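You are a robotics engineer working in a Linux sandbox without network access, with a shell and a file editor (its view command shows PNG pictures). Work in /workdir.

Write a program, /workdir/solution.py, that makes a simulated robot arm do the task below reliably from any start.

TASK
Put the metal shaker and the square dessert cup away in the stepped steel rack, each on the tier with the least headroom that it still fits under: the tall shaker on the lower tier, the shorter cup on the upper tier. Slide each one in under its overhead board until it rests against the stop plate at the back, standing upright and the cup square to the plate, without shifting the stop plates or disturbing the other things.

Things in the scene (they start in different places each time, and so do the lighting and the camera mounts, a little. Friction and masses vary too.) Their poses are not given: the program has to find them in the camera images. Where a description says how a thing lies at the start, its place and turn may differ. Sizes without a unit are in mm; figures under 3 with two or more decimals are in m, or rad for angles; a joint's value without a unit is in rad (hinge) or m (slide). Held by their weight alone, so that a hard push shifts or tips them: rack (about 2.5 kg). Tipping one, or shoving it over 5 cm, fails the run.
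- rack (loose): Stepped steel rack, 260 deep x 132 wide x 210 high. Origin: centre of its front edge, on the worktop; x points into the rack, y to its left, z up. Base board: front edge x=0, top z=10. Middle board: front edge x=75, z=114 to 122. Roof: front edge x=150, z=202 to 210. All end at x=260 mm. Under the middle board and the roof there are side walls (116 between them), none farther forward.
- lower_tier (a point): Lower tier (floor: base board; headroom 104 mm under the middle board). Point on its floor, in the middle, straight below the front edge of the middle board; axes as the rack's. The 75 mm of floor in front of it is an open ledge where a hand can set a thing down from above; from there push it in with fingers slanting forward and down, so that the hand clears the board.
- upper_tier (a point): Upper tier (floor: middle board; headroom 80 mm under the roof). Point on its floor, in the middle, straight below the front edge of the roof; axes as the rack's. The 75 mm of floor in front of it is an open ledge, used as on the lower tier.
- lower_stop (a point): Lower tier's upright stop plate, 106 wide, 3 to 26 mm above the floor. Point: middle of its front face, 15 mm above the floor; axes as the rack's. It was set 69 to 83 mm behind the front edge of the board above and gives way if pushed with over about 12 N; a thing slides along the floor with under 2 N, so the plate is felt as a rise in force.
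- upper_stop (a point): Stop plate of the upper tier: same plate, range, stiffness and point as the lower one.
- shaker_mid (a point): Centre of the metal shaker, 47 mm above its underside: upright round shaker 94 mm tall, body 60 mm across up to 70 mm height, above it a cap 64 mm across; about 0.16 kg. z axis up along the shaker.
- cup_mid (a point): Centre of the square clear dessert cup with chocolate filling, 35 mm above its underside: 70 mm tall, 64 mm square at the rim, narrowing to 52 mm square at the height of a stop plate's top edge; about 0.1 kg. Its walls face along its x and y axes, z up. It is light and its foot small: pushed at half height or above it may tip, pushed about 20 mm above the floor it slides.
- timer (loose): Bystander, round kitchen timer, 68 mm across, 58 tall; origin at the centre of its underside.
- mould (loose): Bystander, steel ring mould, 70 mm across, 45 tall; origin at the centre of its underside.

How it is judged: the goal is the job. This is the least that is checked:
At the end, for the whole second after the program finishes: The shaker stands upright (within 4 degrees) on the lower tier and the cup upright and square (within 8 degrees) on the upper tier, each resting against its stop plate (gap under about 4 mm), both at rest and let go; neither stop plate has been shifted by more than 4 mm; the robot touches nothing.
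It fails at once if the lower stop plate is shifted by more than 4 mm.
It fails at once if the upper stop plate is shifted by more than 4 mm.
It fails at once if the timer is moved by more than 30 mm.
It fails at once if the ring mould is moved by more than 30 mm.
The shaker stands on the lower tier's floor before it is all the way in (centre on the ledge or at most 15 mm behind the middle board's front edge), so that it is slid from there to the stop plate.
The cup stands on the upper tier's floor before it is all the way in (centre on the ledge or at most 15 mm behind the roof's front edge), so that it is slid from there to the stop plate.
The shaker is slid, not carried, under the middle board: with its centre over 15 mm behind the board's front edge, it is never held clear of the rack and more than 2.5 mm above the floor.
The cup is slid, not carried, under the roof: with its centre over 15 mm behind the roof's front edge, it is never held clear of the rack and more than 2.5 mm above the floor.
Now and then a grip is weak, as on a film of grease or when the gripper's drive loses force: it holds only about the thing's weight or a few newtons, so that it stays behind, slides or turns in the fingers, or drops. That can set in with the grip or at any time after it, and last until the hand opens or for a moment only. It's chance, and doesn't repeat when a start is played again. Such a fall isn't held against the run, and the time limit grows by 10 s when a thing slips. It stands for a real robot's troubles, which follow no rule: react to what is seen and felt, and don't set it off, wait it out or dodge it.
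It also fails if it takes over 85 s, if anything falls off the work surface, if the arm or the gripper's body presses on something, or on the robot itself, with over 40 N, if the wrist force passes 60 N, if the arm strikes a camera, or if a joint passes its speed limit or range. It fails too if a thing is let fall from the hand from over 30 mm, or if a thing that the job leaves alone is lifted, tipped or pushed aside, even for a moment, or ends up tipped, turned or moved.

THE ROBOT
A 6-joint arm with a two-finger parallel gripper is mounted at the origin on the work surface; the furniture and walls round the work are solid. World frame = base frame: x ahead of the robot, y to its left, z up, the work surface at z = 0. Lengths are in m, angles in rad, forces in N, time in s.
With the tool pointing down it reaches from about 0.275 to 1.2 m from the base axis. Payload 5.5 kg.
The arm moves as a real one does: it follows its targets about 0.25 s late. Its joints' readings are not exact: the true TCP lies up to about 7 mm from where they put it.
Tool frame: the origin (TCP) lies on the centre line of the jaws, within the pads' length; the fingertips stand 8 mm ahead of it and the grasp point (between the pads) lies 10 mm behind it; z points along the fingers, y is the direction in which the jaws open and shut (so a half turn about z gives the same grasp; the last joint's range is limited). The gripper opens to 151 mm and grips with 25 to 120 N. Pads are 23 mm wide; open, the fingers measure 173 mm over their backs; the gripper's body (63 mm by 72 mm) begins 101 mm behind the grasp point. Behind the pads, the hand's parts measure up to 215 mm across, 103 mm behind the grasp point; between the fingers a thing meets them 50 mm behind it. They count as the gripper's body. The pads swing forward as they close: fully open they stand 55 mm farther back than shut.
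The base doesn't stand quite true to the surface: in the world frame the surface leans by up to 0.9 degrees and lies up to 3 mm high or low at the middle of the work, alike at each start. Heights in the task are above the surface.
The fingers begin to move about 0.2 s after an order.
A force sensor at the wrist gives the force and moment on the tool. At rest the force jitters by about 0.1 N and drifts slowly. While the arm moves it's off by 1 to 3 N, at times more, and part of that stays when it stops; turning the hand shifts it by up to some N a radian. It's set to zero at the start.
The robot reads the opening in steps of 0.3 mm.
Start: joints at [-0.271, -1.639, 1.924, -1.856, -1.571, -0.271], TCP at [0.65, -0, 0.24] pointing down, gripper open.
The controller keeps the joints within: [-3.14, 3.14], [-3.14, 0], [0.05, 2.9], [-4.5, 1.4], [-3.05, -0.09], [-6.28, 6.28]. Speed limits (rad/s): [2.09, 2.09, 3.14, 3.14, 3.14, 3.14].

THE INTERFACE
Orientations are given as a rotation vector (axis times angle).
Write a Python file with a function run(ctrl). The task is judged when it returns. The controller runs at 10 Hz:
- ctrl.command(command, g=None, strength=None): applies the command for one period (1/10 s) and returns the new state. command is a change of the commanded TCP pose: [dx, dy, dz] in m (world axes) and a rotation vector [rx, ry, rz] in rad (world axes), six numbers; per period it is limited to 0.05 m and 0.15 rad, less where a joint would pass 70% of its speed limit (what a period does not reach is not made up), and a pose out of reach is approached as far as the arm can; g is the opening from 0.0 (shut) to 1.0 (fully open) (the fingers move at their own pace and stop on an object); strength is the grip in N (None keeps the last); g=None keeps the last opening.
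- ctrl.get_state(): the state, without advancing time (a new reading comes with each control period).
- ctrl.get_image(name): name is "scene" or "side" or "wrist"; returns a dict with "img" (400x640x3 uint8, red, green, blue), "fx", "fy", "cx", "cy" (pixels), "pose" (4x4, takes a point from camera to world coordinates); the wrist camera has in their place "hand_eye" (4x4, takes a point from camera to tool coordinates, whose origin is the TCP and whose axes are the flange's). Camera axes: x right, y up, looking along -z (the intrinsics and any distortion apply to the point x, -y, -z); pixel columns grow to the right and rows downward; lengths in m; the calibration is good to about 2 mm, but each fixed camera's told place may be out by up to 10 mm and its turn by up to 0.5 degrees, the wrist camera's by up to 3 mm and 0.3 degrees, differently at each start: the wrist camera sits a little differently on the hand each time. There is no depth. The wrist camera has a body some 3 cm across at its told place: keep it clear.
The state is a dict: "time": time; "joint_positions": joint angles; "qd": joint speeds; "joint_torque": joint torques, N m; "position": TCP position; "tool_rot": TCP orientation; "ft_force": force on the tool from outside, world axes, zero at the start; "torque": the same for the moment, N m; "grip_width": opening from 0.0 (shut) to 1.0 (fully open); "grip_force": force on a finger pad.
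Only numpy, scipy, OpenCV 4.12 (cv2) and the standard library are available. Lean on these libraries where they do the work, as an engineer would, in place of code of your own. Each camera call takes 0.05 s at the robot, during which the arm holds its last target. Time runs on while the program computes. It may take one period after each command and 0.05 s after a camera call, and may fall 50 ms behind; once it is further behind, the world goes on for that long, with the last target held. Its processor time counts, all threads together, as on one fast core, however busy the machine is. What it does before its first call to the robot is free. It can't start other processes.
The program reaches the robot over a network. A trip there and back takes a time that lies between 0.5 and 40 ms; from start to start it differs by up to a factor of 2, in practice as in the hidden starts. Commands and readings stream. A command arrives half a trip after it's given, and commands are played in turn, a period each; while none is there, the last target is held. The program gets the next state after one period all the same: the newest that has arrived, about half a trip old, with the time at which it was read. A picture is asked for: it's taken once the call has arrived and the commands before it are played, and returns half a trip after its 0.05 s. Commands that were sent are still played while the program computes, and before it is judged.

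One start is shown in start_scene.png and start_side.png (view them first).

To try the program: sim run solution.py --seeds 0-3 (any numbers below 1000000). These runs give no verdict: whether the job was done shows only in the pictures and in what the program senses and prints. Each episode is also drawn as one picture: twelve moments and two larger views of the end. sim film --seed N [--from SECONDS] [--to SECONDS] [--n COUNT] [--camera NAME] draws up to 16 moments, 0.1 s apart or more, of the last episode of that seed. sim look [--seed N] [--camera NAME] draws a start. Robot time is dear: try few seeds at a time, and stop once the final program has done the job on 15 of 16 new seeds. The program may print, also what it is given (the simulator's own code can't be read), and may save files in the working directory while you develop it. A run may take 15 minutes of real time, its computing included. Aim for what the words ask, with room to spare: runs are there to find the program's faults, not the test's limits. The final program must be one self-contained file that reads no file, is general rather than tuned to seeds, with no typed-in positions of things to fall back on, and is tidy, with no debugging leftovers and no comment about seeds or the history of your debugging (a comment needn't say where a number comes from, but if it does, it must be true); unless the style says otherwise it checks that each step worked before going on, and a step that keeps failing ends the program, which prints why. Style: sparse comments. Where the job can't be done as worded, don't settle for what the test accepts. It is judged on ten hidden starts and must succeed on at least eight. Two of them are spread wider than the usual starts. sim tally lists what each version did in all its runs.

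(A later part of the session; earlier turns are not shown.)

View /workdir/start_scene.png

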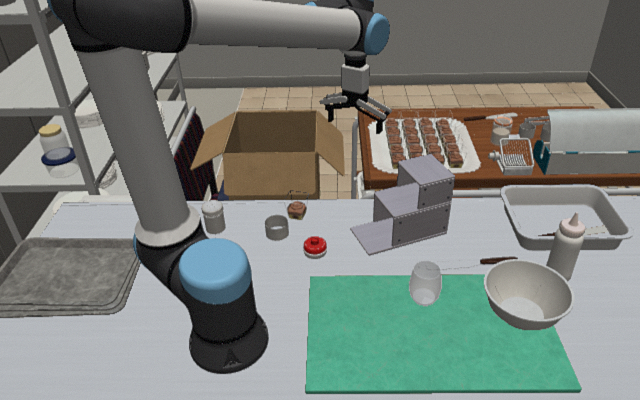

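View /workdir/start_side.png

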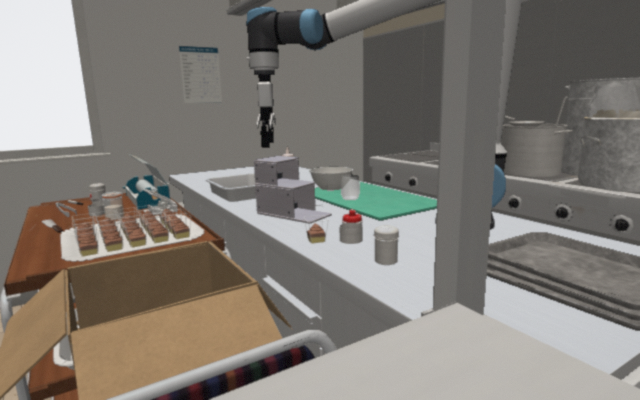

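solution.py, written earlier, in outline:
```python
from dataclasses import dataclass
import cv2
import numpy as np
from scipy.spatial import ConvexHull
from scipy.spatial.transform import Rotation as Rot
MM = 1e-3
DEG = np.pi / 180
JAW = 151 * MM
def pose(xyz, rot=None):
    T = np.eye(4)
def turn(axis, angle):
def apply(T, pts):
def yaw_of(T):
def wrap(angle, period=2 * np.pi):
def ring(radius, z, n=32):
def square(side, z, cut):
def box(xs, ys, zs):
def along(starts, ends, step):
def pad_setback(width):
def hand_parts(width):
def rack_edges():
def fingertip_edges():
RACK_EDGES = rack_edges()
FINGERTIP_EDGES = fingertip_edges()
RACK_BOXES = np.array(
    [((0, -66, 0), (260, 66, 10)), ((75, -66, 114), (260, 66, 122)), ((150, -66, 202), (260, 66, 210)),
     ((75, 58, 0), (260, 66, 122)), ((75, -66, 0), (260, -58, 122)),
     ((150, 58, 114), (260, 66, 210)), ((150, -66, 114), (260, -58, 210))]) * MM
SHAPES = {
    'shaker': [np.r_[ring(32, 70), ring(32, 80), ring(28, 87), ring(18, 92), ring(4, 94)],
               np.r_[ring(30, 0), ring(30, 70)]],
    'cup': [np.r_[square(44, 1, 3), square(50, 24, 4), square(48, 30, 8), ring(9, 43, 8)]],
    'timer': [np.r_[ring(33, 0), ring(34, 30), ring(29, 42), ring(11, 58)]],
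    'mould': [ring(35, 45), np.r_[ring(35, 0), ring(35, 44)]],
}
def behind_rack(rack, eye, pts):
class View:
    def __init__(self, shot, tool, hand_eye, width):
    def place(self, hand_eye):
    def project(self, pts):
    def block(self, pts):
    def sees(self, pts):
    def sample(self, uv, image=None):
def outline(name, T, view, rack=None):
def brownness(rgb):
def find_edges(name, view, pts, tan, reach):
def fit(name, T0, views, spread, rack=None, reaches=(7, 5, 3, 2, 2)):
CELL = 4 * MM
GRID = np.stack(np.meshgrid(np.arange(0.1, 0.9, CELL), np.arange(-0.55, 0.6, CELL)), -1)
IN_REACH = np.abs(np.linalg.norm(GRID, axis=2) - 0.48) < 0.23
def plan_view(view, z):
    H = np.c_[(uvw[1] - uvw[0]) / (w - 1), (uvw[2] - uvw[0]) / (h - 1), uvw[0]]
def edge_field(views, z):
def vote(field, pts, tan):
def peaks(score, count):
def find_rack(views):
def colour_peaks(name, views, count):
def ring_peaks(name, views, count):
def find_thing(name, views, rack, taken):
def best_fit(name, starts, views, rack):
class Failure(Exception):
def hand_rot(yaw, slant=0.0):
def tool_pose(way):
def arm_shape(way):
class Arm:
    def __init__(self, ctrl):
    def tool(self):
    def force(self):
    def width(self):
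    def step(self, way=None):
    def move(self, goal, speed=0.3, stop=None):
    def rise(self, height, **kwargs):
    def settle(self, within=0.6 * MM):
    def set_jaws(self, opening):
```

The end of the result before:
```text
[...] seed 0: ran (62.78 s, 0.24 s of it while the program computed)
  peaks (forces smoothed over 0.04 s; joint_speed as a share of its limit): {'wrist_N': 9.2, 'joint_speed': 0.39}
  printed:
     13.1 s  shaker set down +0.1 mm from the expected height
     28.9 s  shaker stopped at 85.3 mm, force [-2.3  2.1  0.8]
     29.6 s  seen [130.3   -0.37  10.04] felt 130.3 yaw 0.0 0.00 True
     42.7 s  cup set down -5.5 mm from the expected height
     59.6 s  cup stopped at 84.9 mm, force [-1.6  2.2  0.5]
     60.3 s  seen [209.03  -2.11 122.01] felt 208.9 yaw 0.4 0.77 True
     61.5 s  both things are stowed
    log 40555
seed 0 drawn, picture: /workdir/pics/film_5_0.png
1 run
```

```bash
cd /workdir; cat > show.py <<'E'
import sys,pickle
from solution import *
np.set_printoptions(precision=2,suppress=True,linewidth=200)
def load(k):
    L=pickle.load(open(f'd/r_{k}.pkl','rb')); L['V']=[View(*v[:4]) for v in L['views']]; return L
def phases(L):
    last=None
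    for s,w,o,n in L['steps']:
        if n!=last: print(round(s['time'],1),n,(w[:3]/MM).round(),(w[3:]/DEG).round(),'w',round(s['grip_width']*151,1),'gf',round(s['grip_force'],1),s['ft_force'])
        last=n
def trace(L,a,b):
    for s,w,o,n in L['steps']:
        if a<=s['time']<=b: print(round(s['time'],1),n[-22:],s['position']/MM,'w',round(s['grip_width']*151,1),'gf',round(s['grip_force'],1),s['ft_force'],s['torque'])
def pics(L,idx=None,name='m.png'):
    ims=[]
    for i,v in enumerate(L['V']):
        if idx and i not in idx: continue
        im=L['views'][i][0]['img'][:,:,::-1].copy(); best={}
        for n,T0,T,s,vs,rack,who in L['fits']:
            if i in vs and s>=best.get(n,(-1,))[0] and n!='fingertips': best[n]=(s,T,rack)
        if i>2 or True:
          for k,(n,(s,T,rack)) in enumerate(best.items()):
            for u in v.project(outline(n,T,v,rack)[0]): im[int(round(u[1])),int(round(u[0]))]=(0,0,255) if n=='rack' else (255,0,0)
            cv2.putText(im,f'{n} {s:.2f}',(5,390-16*k),0,.5,(0,255,255))
        cv2.putText(im,f"{i} t={L['views'][i][4]:.1f}",(5,15),0,.5,(0,255,255)); ims.append(im)
    while len(ims)%3: ims.append(ims[0]*0)
    cv2.imwrite(name,np.vstack([np.hstack(ims[i:i+3]) for i in range(0,len(ims),3)]))
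if __name__=='__main__':
    L=load(sys.argv[1])
    if len(sys.argv)==2: phases(L); pics(L)
    else: trace(L,float(sys.argv[2]),float(sys.argv[3]))
E
python3 show.py 40555; python3 show.py 40555 7.5 10.5; python3 show.py 40555 24 29.3;  python3 show.py 40555 34 39
```

View /workdir/m.png

View /workdir/pics/film_5_0.png

```text
0.2 survey/overview/move [646.  -1. 243.] [1. 0.] w 150.9 gf 0.0 [ 0.06  0.12 -0.14]
1.3 survey/overview/look/settle [469. -25. 380.] [25.  0.] w 150.9 gf 0.0 [-1.72 -0.07  0.74]
1.9 survey/overview/move [467. -20. 379.] [25.  0.] w 150.9 gf 0.0 [ 0.48  0.19 -0.5 ]
3.0 survey/overview/look/settle [375. 167. 340.] [25.  0.] w 150.9 gf 0.0 [-0.94 -0.09  0.92]
3.9 stow/grasp/travel/move [378. 166. 336.] [25.  0.] w 150.9 gf 0.0 [-1.08  0.22 -0.24]
5.1 stow/grasp/look/settle [535. 143. 133.] [0. 0.] w 96.1 gf 0.0 [-0.98 -0.49 -2.69]
5.8 stow/grasp/travel/move [536. 142. 133.] [0. 0.] w 96.1 gf 0.0 [-0.2   0.1  -0.18]
5.9 stow/grasp/move [536. 142. 129.] [0. 0.] w 96.1 gf 0.0 [-0.12 -0.29  0.3 ]
7.0 stow/grasp/settle [536. 142.  33.] [0. 0.] w 96.1 gf 0.0 [-0.34  0.23 -0.41]
7.4 stow/grasp/set_jaws [536. 142.  33.] [0. 0.] w 96.1 gf 0.0 [-0.02  0.12  0.03]
8.0 stow/carry/move [536. 142.  38.] [0. 0.] w 58.9 gf 42.8 [0.93 0.36 1.06]
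10.0 stow/carry/look/settle [ 461. -101.   61.] [-43.   0.] w 58.9 gf 42.6 [-0.34  0.09 -2.63]
10.7 stow/carry/move [ 461. -100.   61.] [-43.   0.] w 58.9 gf 42.6 [ 0.35 -0.03 -1.77]
10.8 stow/carry/lower/move [ 461. -100.   58.] [-43.   0.] w 58.9 gf 42.6 [-0.02 -0.02 -1.47]
11.1 stow/carry/lower/settle [ 461. -100.   51.] [-43.   0.] w 58.9 gf 42.6 [ 0.47 -0.08 -2.39]
11.4 stow/carry/lower [ 461. -100.   50.] [-43.   0.] w 58.9 gf 42.6 [-0.46 -0.25 -2.15]
13.2 stow/carry/lower/set_jaws [ 461. -100.   44.] [-43.   0.] w 58.9 gf 42.6 [ 0.4   0.09 -1.55]
13.7 stow/carry/lower/rise/move [ 461. -100.   48.] [-43.   0.] w 88.0 gf 0.0 [ 0.28 -0.01 -0.1 ]
14.4 stow/check_ledge/travel/move [458. -97. 116.] [-43.   1.] w 88.0 gf 0.0 [ 0.32 -0.42  0.46]
15.0 stow/check_ledge/look/settle [417. -60. 118.] [-43.  15.] w 24.0 gf 0.0 [-1.43  0.94  0.49]
15.6 stow/push/move [418. -60. 113.] [-43.  15.] w 24.0 gf 0.0 [ 0.32 -0.46  0.  ]
16.6 stow/push/settle [424. -65.  40.] [-43.  15.] w 24.0 gf 0.0 [ 0.2   0.33 -0.66]
17.0 stow/push [425. -66.  40.] [-43.  15.] w 24.0 gf 0.0 [ 0.19 -0.38  0.28]
28.4 stow/push/move [ 494. -130.   36.] [-43.  31.] w 24.0 gf 0.0 [-0.4  -0.61  0.07]
29.0 stow/look/settle [459. -97.  43.] [-43.  23.] w 24.0 gf 0.0 [-0.06  0.72  0.32]
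29.7 stow/move [457. -95.  45.] [-43.  23.] w 24.0 gf 0.0 [ 0.47 -0.18 -0.91]
30.3 stow/grasp/travel/move [431. -66.  80.] [-42.  15.] w 24.0 gf 0.0 [ 1.29 -0.38  0.01]
31.7 stow/grasp/look/settle [358. 272. 122.] [-19.   0.] w 96.1 gf 0.0 [-0.19  1.56  0.22]
32.4 stow/grasp/travel/move [360. 271. 122.] [-18.   0.] w 96.1 gf 0.0 [-0.21  0.17  0.12]
32.6 stow/grasp/move [361. 269. 118.] [-18.   0.] w 96.1 gf 0.0 [-0.04 -0.17  0.23]
33.7 stow/grasp/settle [361. 269.  22.] [-18.   0.] w 96.1 gf 0.0 [ 0.46 -0.16  0.2 ]
34.1 stow/grasp/set_jaws [361. 269.  22.] [-18.   0.] w 96.1 gf 0.0 [-0.11 -0.15 -0.07]
34.7 stow/carry/move [361. 269.  26.] [-18.   0.] w 56.7 gf 40.9 [0.63 0.26 2.47]
38.5 stow/carry/look/settle [ 516. -149.  168.] [-43.   0.] w 56.2 gf 32.9 [-0.03 -0.79 -0.86]
39.0 stow/carry/move [ 517. -151.  168.] [-43.   0.] w 56.2 gf 32.9 [ 0.32  0.19 -1.44]
39.1 stow/carry/lower/move [ 517. -151.  164.] [-43.   0.] w 56.2 gf 32.9 [ 0.04  0.56 -1.22]
39.4 stow/carry/lower/settle [ 517. -151.  154.] [-43.   0.] w 56.2 gf 32.9 [-0.02 -0.22 -0.82]
39.8 stow/carry/lower [ 517. -151.  153.] [-43.   0.] w 56.2 gf 32.9 [ 0.32  0.22 -0.84]
42.8 stow/carry/lower/set_jaws [ 517. -151.  141.] [-43.   0.] w 56.2 gf 32.6 [ 0.51 -0.05 -0.38]
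43.3 stow/carry/lower/rise/move [ 517. -151.  146.] [-43.   0.] w 88.0 gf 0.0 [0.39 0.06 0.14]
43.9 stow/check_ledge/travel/move [ 517. -151.  203.] [-43.   0.] w 88.0 gf 0.0 [ 0.38 -0.53  0.18]
45.6 stow/check_ledge/look/settle [ 473. -110.  230.] [-43.  30.] w 24.0 gf 0.0 [ 0.2   0.28 -0.55]
46.2 stow/push/move [ 473. -110.  227.] [-43.  30.] w 24.0 gf 0.0 [ 0.23 -0.11  0.19]
47.3 stow/push/settle [ 479. -117.  151.] [-43.  30.] w 24.0 gf 0.0 [0.39 0.05 0.01]
47.7 stow/push [ 480. -118.  151.] [-43.  30.] w 24.0 gf 0.0 [ 0.04 -0.26 -0.  ]
59.1 stow/push/move [ 553. -187.  147.] [-43.  49.] w 24.0 gf 0.0 [ 0.22 -0.39 -0.09]
59.7 stow/look/settle [ 518. -154.  154.] [-43.  40.] w 24.0 gf 0.0 [ 0.95  0.77 -0.07]
60.4 stow/move [ 516. -151.  156.] [-43.  39.] w 24.0 gf 0.0 [ 0.4   0.06 -0.49]
61.0 settle [ 488. -123.  191.] [-43.  30.] w 24.0 gf 0.0 [1.06 0.14 1.21]
7.5 stow/grasp/set_jaws [536.07 142.16  33.6 ] w 96.1 gf 0.0 [ 0.14 -0.03 -0.16] [ 0.01 -0.01 -0.  ]
7.6 stow/grasp/set_jaws [536.09 142.16  33.49] w 84.4 gf 0.0 [ 0.23  0.11 -0.52] [ 0.01 -0.02  0.01]
7.7 stow/grasp/set_jaws [536.09 142.15  33.42] w 68.4 gf 0.0 [ 0.25  0.14 -0.44] [ 0.01 -0.01  0.  ]
7.8 stow/grasp/set_jaws [536.52 142.16  33.74] w 58.9 gf 42.7 [0.54 0.51 2.11] [0.09 0.   0.01]
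7.9 stow/grasp/set_jaws [536.5  142.15  33.73] w 58.9 gf 42.6 [0.25 0.35 4.21] [0.12 0.02 0.  ]
8.0 stow/carry/move [536.5  142.15  33.76] w 58.9 gf 42.8 [0.93 0.36 1.06] [ 0.07 -0.25 -0.01]
8.1 stow/carry/move [535.88 142.15  34.53] w 58.9 gf 42.6 [ 0.3   0.6  -2.46] [0.02 0.01 0.  ]
8.2 stow/carry/move [535.76 142.17  38.28] w 58.9 gf 42.6 [-0.68  0.43 -2.32] [ 0.    0.01 -0.01]
8.3 stow/carry/move [535.88 142.18  44.65] w 58.9 gf 42.6 [ 0.18 -0.26 -1.78] [0.01 0.02 0.  ]
8.4 stow/carry/move [536.06 142.13  51.31] w 58.9 gf 42.6 [-0.33  0.1  -0.85] [0.05 0.   0.01]
8.5 stow/carry/move [535.88 141.31  56.02] w 58.9 gf 42.6 [ 0.2   0.83 -1.57] [ 0.11 -0.04 -0.01]
8.6 stow/carry/move [534.94 138.35  58.63] w 58.9 gf 42.6 [ 0.35  0.3  -2.35] [ 0.13 -0.04 -0.01]
8.7 stow/carry/move [532.99 132.06  59.92] w 58.9 gf 42.6 [-0.1   0.17 -1.37] [ 0.16 -0.03  0.01]
8.8 stow/carry/move [530.   122.14  60.57] w 58.9 gf 42.6 [ 0.78  1.33 -2.47] [ 0.16 -0.04  0.  ]
8.9 stow/carry/move [526.01 108.72  60.89] w 58.9 gf 42.6 [ 0.18 -0.28 -2.31] [ 0.13 -0.02  0.01]
9.0 stow/carry/move [521.07  92.3   61.04] w 58.9 gf 42.6 [-0.27 -0.55 -0.66] [ 0.1  -0.02  0.  ]
9.1 stow/carry/move [515.48  73.42  61.16] w 58.9 gf 42.6 [-0.9  -0.04 -2.12] [ 0.07 -0.02  0.  ]
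9.2 stow/carry/move [509.33  52.82  61.23] w 58.9 gf 42.6 [ 0.39 -0.97 -2.63] [ 0.05 -0.02  0.  ]
9.3 stow/carry/move [502.78  31.19  61.23] w 58.9 gf 42.6 [-0.35 -0.42 -2.95] [ 0.02 -0.01  0.  ]
9.4 stow/carry/move [496.11   9.2   61.26] w 58.9 gf 42.6 [-1.93 -0.3  -0.19] [-0.02  0.02  0.  ]
9.5 stow/carry/move [489.41 -12.36  61.2 ] w 58.9 gf 42.6 [-0.84  0.12 -1.51] [-0.04  0.01  0.  ]
9.6 stow/carry/move [482.99 -32.86  61.17] w 58.9 gf 42.6 [ 2.03 -1.62  0.24] [-0.09  0.02 -0.  ]
9.7 stow/carry/move [477.05 -51.56  61.14] w 58.9 gf 42.6 [ 0.44 -0.09 -2.36] [-0.11  0.03  0.  ]
9.8 stow/carry/move [471.84 -67.83  61.12] w 58.9 gf 42.6 [-0.03 -0.41 -1.39] [-0.13  0.03 -0.01]
9.9 stow/carry/move [467.57 -80.92  61.1 ] w 58.9 gf 42.6 [-1.19 -0.25 -2.31] [-0.16  0.04 -0.01]
10.0 stow/carry/look/settle [464.46 -90.16  61.09] w 58.9 gf 42.6 [-0.34  0.09 -2.63] [-0.16  0.06 -0.01]
10.1 stow/carry/look/settle [462.57 -95.68  61.08] w 58.9 gf 42.6 [ 0.6  -0.2  -1.63] [-0.09  0.03 -0.  ]
10.2 stow/carry/look/settle [461.56 -98.54  61.06] w 58.9 gf 42.6 [-0.02  0.09 -2.23] [-0.06  0.03 -0.01]
10.3 stow/carry/look/settle [461.02 -99.96  61.04] w 58.9 gf 42.6 [ 0.38 -0.55 -1.74] [-0.04  0.   -0.  ]
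10.4 stow/carry/look/settle [ 460.8  -100.63   61.05] w 58.9 gf 42.6 [ 0.09  0.01 -1.78] [-0.02 -0.01  0.  ]
10.5 stow/carry/look/settle [ 460.69 -100.95   61.06] w 58.9 gf 42.6 [ 0.33  0.06 -1.72] [-0.01  0.01  0.  ]
24.0 stow/push [ 493.55 -129.21   35.55] w 24.0 gf 0.2 [-0.32  0.09 -0.45] [ 1.19  1.3  -0.01]
24.1 stow/push [ 493.76 -129.4    35.52] w 24.0 gf 0.2 [ 0.    0.18 -0.39] [ 1.2   1.3  -0.01]
24.2 stow/push [ 494.   -129.6    35.52] w 24.0 gf 0.2 [ 0.21  0.16 -0.23] [ 1.19  1.3  -0.01]
24.3 stow/push [ 494.2  -129.82   35.5 ] w 24.0 gf 0.2 [ 0.04 -0.21 -0.02] [ 1.19  1.3  -0.01]
24.4 stow/push [ 494.41 -130.01   35.48] w 24.0 gf 0.2 [ 0.05 -0.22  0.1 ] [ 1.2   1.3  -0.01]
24.5 stow/push [ 494.64 -130.22   35.47] w 24.0 gf 0.2 [-0.19 -0.13  0.12] [ 1.2   1.31 -0.01]
24.6 stow/push [ 494.88 -130.43   35.47] w 24.0 gf 0.2 [-0.14  0.34 -0.13] [1.21 1.31 0.  ]
24.7 stow/push [ 495.07 -130.63   35.43] w 24.0 gf 0.2 [-0.68  0.22  0.12] [ 1.21  1.32 -0.01]
24.8 stow/push [ 495.29 -130.84   35.43] w 24.0 gf 0.2 [-0.38  0.52 -0.06] [1.21 1.32 0.  ]
24.9 stow/push [ 495.52 -131.04   35.41] w 24.0 gf 0.2 [-0.49  0.53 -0.05] [ 1.22  1.32 -0.01]
25.0 stow/push [ 495.75 -131.24   35.42] w 24.0 gf 0.2 [-0.18  0.28 -0.27] [ 1.22  1.32 -0.01]
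25.1 stow/push [ 495.96 -131.47   35.39] w 24.0 gf 0.2 [-0.27  0.22 -0.16] [ 1.22  1.32 -0.01]
25.2 stow/push [ 496.17 -131.67   35.38] w 24.0 gf 0.2 [-0.15 -0.08 -0.09] [ 1.22  1.34 -0.  ]
25.3 stow/push [ 496.4  -131.86   35.37] w 24.0 gf 0.2 [-0.54  0.3  -0.19] [1.22 1.34 0.  ]
25.4 stow/push [ 496.62 -132.05   35.36] w 24.0 gf 0.2 [-0.23  0.39 -0.05] [ 1.23  1.33 -0.  ]
25.5 stow/push [ 496.85 -132.27   35.35] w 24.0 gf 0.2 [-0.26  0.12  0.02] [ 1.22  1.32 -0.01]
25.6 stow/push [ 497.08 -132.47   35.34] w 24.0 gf 0.3 [-0.41  0.    0.22] [ 1.2   1.35 -0.03]
25.7 stow/push [ 497.29 -132.66   35.33] w 24.0 gf 0.3 [-0.64  0.24  0.61] [ 1.21  1.36 -0.02]
25.8 stow/push [ 497.5  -132.88   35.3 ] w 24.0 gf 0.3 [-0.24  0.    0.54] [ 1.21  1.35 -0.01]
25.9 stow/push [ 497.72 -133.09   35.29] w 24.0 gf 0.3 [-0.31 -0.01  0.47] [ 1.21  1.36 -0.02]
26.0 stow/push [ 497.95 -133.28   35.29] w 24.0 gf 0.3 [-0.31  0.14  0.86] [ 1.25  1.37 -0.01]
26.1 stow/push [ 498.18 -133.49   35.28] w 24.0 gf 0.4 [-0.32  0.18  0.53] [ 1.25  1.38 -0.02]
26.2 stow/push [ 498.38 -133.69   35.25] w 24.0 gf 0.4 [-0.48  0.08  0.52] [ 1.26  1.38 -0.02]
26.3 stow/push [ 498.59 -133.89   35.23] w 24.0 gf 0.4 [-0.32  0.01  0.43] [ 1.25  1.39 -0.01]
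26.4 stow/push [ 498.81 -134.1    35.21] w 24.0 gf 0.4 [-0.5  -0.17  0.34] [ 1.24  1.39 -0.02]
26.5 stow/push [ 499.04 -134.3    35.21] w 24.0 gf 0.4 [-0.46  0.12  0.26] [ 1.26  1.39 -0.02]
26.6 stow/push [ 499.27 -134.52   35.2 ] w 24.0 gf 0.4 [-0.68  0.19  0.21] [ 1.25  1.39 -0.02]
26.7 stow/push [ 499.48 -134.72   35.2 ] w 24.0 gf 0.4 [-0.68 -0.19  0.18] [ 1.26  1.4  -0.02]
26.8 stow/push [ 499.7  -134.93   35.18] w 24.0 gf 0.4 [-0.81 -0.1   0.27] [ 1.26  1.39 -0.03]
26.9 stow/push [ 499.93 -135.13   35.18] w 24.0 gf 0.4 [-0.47 -0.    0.09] [ 1.25  1.4  -0.03]
27.0 stow/push [ 500.15 -135.33   35.16] w 24.0 gf 0.4 [-0.48 -0.2   0.42] [ 1.26  1.4  -0.02]
27.1 stow/push [ 500.38 -135.53   35.15] w 24.0 gf 0.4 [-0.33 -0.01  0.11] [ 1.26  1.41 -0.01]
27.2 stow/push [ 500.58 -135.72   35.11] w 24.0 gf 0.4 [-0.34  0.28 -0.05] [ 1.27  1.4  -0.01]
27.3 stow/push [ 500.78 -135.96   35.1 ] w 24.0 gf 0.4 [-0.16  0.35 -0.19] [ 1.27  1.4  -0.02]
27.4 stow/push [ 501.02 -136.14   35.1 ] w 24.0 gf 0.4 [-0.11  0.18  0.22] [ 1.27  1.4  -0.02]
27.5 stow/push [ 501.24 -136.34   35.1 ] w 24.0 gf 0.4 [-0.1   0.27  0.3 ] [ 1.27  1.4  -0.01]
27.6 stow/push [ 501.47 -136.55   35.11] w 24.0 gf 0.4 [-0.35  0.48  0.35] [ 1.27  1.4  -0.  ]
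27.7 stow/push [ 501.69 -136.76   35.12] w 24.0 gf 0.4 [-0.39  0.32  0.11] [ 1.27  1.4  -0.01]
27.8 stow/push [ 501.91 -136.94   35.09] w 24.0 gf 0.4 [-0.62  0.45  0.12] [ 1.27  1.4  -0.02]
27.9 stow/push [ 502.14 -137.15   35.11] w 24.0 gf 0.4 [-0.76  0.15  0.21] [ 1.28  1.42 -0.02]
28.0 stow/push [ 502.35 -137.35   35.1 ] w 24.0 gf 0.5 [-0.77  0.58  0.63] [ 1.34  1.49 -0.03]
28.1 stow/push [ 502.49 -137.5    35.01] w 24.0 gf 1.0 [-1.63  1.62  0.54] [1.56 1.69 0.  ]
28.2 stow/push [ 502.64 -137.65   34.93] w 24.0 gf 1.7 [-2.78  2.45  1.03] [ 1.79  1.92 -0.  ]
28.3 stow/push [ 502.67 -137.66   34.84] w 24.0 gf 1.9 [-2.8   2.89  1.63] [1.8  1.91 0.02]
28.4 stow/push/move [ 501.37 -136.42   35.08] w 24.0 gf 0.0 [-0.4  -0.61  0.07] [ 1.14  1.24 -0.  ]
28.5 stow/push/move [ 498.59 -133.87   35.32] w 24.0 gf 0.0 [-0.03 -0.83 -0.24] [ 1.14  1.25 -0.01]
28.6 stow/push/move [ 494.58 -130.14   35.76] w 24.0 gf 0.0 [ 0.49 -0.05 -0.54] [ 1.12  1.2  -0.01]
28.7 stow/push/move [ 488.87 -124.78   36.63] w 24.0 gf 0.0 [-0.29  0.16 -0.4 ] [ 1.08  1.16 -0.01]
28.8 stow/push/move [ 481.77 -118.09   37.88] w 24.0 gf 0.0 [-0.24 -1.62 -0.63] [ 1.03  1.11 -0.  ]
28.9 stow/push/move [ 474.3  -111.12   39.37] w 24.0 gf 0.0 [0.92 0.29 0.44] [ 0.96  1.05 -0.01]
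29.0 stow/look/settle [ 467.92 -105.19   40.75] w 24.0 gf 0.0 [-0.06  0.72  0.32] [ 0.94  1.02 -0.01]
29.1 stow/look/settle [ 463.65 -101.29   41.72] w 24.0 gf 0.0 [ 0.98 -0.11  0.46] [ 0.9   0.98 -0.01]
29.2 stow/look/settle [461.22 -99.14  42.21] w 24.0 gf 0.0 [ 0.13 -0.94 -0.59] [ 0.87  0.95 -0.01]
34.1 stow/grasp/set_jaws [361.2  269.41  22.91] w 96.1 gf 0.0 [-0.11 -0.15 -0.07] [ 0.01  0.   -0.01]
34.2 stow/grasp/set_jaws [361.17 269.4   22.61] w 96.1 gf 0.0 [-0.18 -0.15  0.05] [ 0.01  0.01 -0.  ]
34.3 stow/grasp/set_jaws [361.19 269.42  22.49] w 84.4 gf 0.0 [ 0.07 -0.06 -0.07] [ 0.01 -0.   -0.  ]
34.4 stow/grasp/set_jaws [361.2  269.4   22.44] w 68.4 gf 0.0 [ 0.12 -0.16  0.09] [ 0.01 -0.01  0.  ]
34.5 stow/grasp/set_jaws [361.59 269.49  22.72] w 56.7 gf 40.8 [-0.27  0.04  4.83] [0.02 0.24 0.  ]
34.6 stow/grasp/set_jaws [361.57 269.5   22.69] w 56.7 gf 40.8 [-0.87 -0.32  5.7 ] [-0.13  0.29 -0.  ]
34.7 stow/carry/move [361.55 269.49  22.72] w 56.7 gf 40.9 [0.63 0.26 2.47] [ 0.07 -0.22  0.  ]
34.8 stow/carry/move [361.08 269.38  23.35] w 56.7 gf 41.8 [ 0.03  0.18 -1.52] [0.   0.02 0.  ]
34.9 stow/carry/move [360.97 269.34  26.8 ] w 56.7 gf 41.8 [-0.2   1.14 -1.95] [0.02 0.   0.  ]
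35.0 stow/carry/move [361.02 269.35  34.04] w 56.7 gf 41.8 [-0.24 -0.87 -2.66] [0.02 0.   0.01]
35.1 stow/carry/move [361.22 269.41  45.17] w 56.7 gf 41.8 [ 0.19 -0.37 -3.15] [0.   0.01 0.  ]
35.2 stow/carry/move [361.52 269.48  59.63] w 56.7 gf 41.8 [ 0.2  -0.32 -1.42] [ 0.02  0.02 -0.  ]
35.3 stow/carry/move [361.81 269.57  76.47] w 56.7 gf 41.8 [-0.5  -1.11 -1.13] [ 0.01 -0.    0.  ]
35.4 stow/carry/move [362.04 269.63  94.58] w 56.7 gf 41.8 [ 0.7   0.15 -0.11] [ 0.01 -0.01 -0.  ]
35.5 stow/carry/move [362.14 269.67 112.75] w 56.7 gf 41.8 [-1.43 -1.24 -0.44] [ 0.02  0.01 -0.  ]
35.6 stow/carry/move [362.14 269.66 129.69] w 56.7 gf 41.8 [ 1.11 -1.46 -0.47] [ 0.01  0.01 -0.  ]
35.7 stow/carry/move [362.03 269.62 144.06] w 56.7 gf 41.8 [ 0.05  0.15 -0.2 ] [ 0.   -0.   -0.01]
35.8 stow/carry/move [361.84 269.55 154.63] w 56.7 gf 41.8 [ 0.48 -0.   -1.32] [0.02 0.01 0.  ]
35.9 stow/carry/move [361.82 269.01 161.07] w 56.7 gf 41.8 [-0.42  0.82 -0.66] [0.07 0.04 0.01]
36.0 stow/carry/move [362.28 267.09 164.38] w 56.4 gf 22.7 [-0.15  0.45 -0.31] [ 0.1   0.04 -0.01]
36.1 stow/carry/move [363.65 263.07 166.01] w 57.0 gf 8.5 [ 0.34  1.46 -0.34] [ 0.11  0.03 -0.  ]
36.2 stow/carry/move [366.02 256.59 166.79] w 57.0 gf 8.5 [-0.4   0.92 -1.39] [0.12 0.03 0.  ]
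36.3 stow/carry/move [369.41 247.59 167.14] w 57.0 gf 8.5 [-1.47  0.48 -1.52] [ 0.1   0.05 -0.  ]
36.4 stow/carry/move [373.75 236.21 167.34] w 57.0 gf 8.5 [-0.98 -0.67 -1.45] [0.08 0.04 0.  ]
36.5 stow/carry/move [378.98 222.58 167.44] w 57.0 gf 8.5 [-0.25  0.5  -1.33] [0.11 0.02 0.  ]
36.6 stow/carry/move [384.96 206.93 167.48] w 56.2 gf 31.6 [-0.1   1.29 -0.94] [0.09 0.03 0.01]
36.7 stow/carry/move [391.56 189.53 167.48] w 56.2 gf 32.8 [ 0.26  0.17 -1.79] [0.07 0.03 0.  ]
36.8 stow/carry/move [398.8  170.58 167.49] w 56.2 gf 32.9 [-0.54  1.16 -0.34] [ 0.06  0.01 -0.  ]
36.9 stow/carry/move [406.44 150.36 167.5 ] w 56.2 gf 32.9 [-1.16 -0.33 -0.87] [ 0.07  0.01 -0.  ]
37.0 stow/carry/move [414.44 129.14 167.46] w 56.2 gf 32.9 [ 0.29  0.81 -1.22] [ 0.03  0.02 -0.01]
37.1 stow/carry/move [422.71 107.11 167.48] w 56.2 gf 32.9 [ 0.14 -0.86 -1.1 ] [0.04 0.01 0.  ]
37.2 stow/carry/move [431.15  84.56 167.51] w 56.2 gf 32.9 [-0.45 -0.37 -1.83] [ 0.01  0.01 -0.  ]
37.3 stow/carry/move [439.66  61.71 167.56] w 56.2 gf 32.9 [ 0.74 -0.15 -0.07] [ 0.  0. -0.]
37.4 stow/carry/move [448.11  38.83 167.58] w 56.2 gf 32.9 [0.86 1.1  0.6 ] [-0.01 -0.01 -0.  ]
37.5 stow/carry/move [456.45  16.18 167.63] w 56.2 gf 32.9 [-0.93 -0.49 -3.08] [-0.01 -0.01  0.  ]
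37.6 stow/carry/move [464.58  -6.02 167.66] w 56.2 gf 32.9 [ 0.25 -0.56 -2.25] [-0.03 -0.01 -0.  ]
37.7 stow/carry/move [472.4  -27.48 167.68] w 56.2 gf 32.9 [ 0.22 -0.99 -0.62] [-0.04 -0.01  0.  ]
37.8 stow/carry/move [479.83 -47.98 167.71] w 56.2 gf 32.9 [-0.23 -1.31 -1.41] [-0.06 -0.02 -0.  ]
37.9 stow/carry/move [486.78 -67.21 167.71] w 56.2 gf 32.9 [-1.04 -0.69 -0.11] [-0.07 -0.01 -0.  ]
38.0 stow/carry/move [493.16 -84.96 167.71] w 56.2 gf 32.9 [ 0.99 -0.13 -1.01] [-0.06 -0.02 -0.  ]
38.1 stow/carry/move [ 498.87 -100.93  167.69] w 56.2 gf 32.9 [ 0.32  0.56 -0.72] [-0.07 -0.02 -0.  ]
38.2 stow/carry/move [ 503.87 -114.87  167.66] w 56.2 gf 32.9 [-0.58  0.01  0.25] [-0.09 -0.03 -0.  ]
38.3 stow/carry/move [ 508.01 -126.53  167.62] w 56.2 gf 32.9 [ 0.19  0.4  -1.98] [-0.09 -0.05 -0.01]
38.4 stow/carry/move [ 511.22 -135.64  167.55] w 56.2 gf 32.9 [ 0.07 -1.24 -0.37] [-0.11 -0.04 -0.01]
38.5 stow/carry/look/settle [ 513.44 -141.94  167.55] w 56.2 gf 32.9 [-0.03 -0.79 -0.86] [-0.1  -0.02  0.  ]
38.6 stow/carry/look/settle [ 514.73 -145.69  167.49] w 56.2 gf 32.9 [ 0.1   0.23 -0.82] [-0.08 -0.02 -0.  ]
38.7 stow/carry/look/settle [ 515.39 -147.6   167.46] w 56.2 gf 32.9 [-0.04  0.24 -1.81] [-0.03 -0.   -0.  ]
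38.8 stow/carry/look/settle [ 515.72 -148.59  167.46] w 56.2 gf 32.9 [ 0.49  0.03 -1.28] [-0.02 -0.01 -0.  ]
38.9 stow/carry/look/settle [ 515.9  -149.04  167.47] w 56.2 gf 32.9 [ 0.12  0.1  -1.28] [-0.01 -0.01  0.  ]
```

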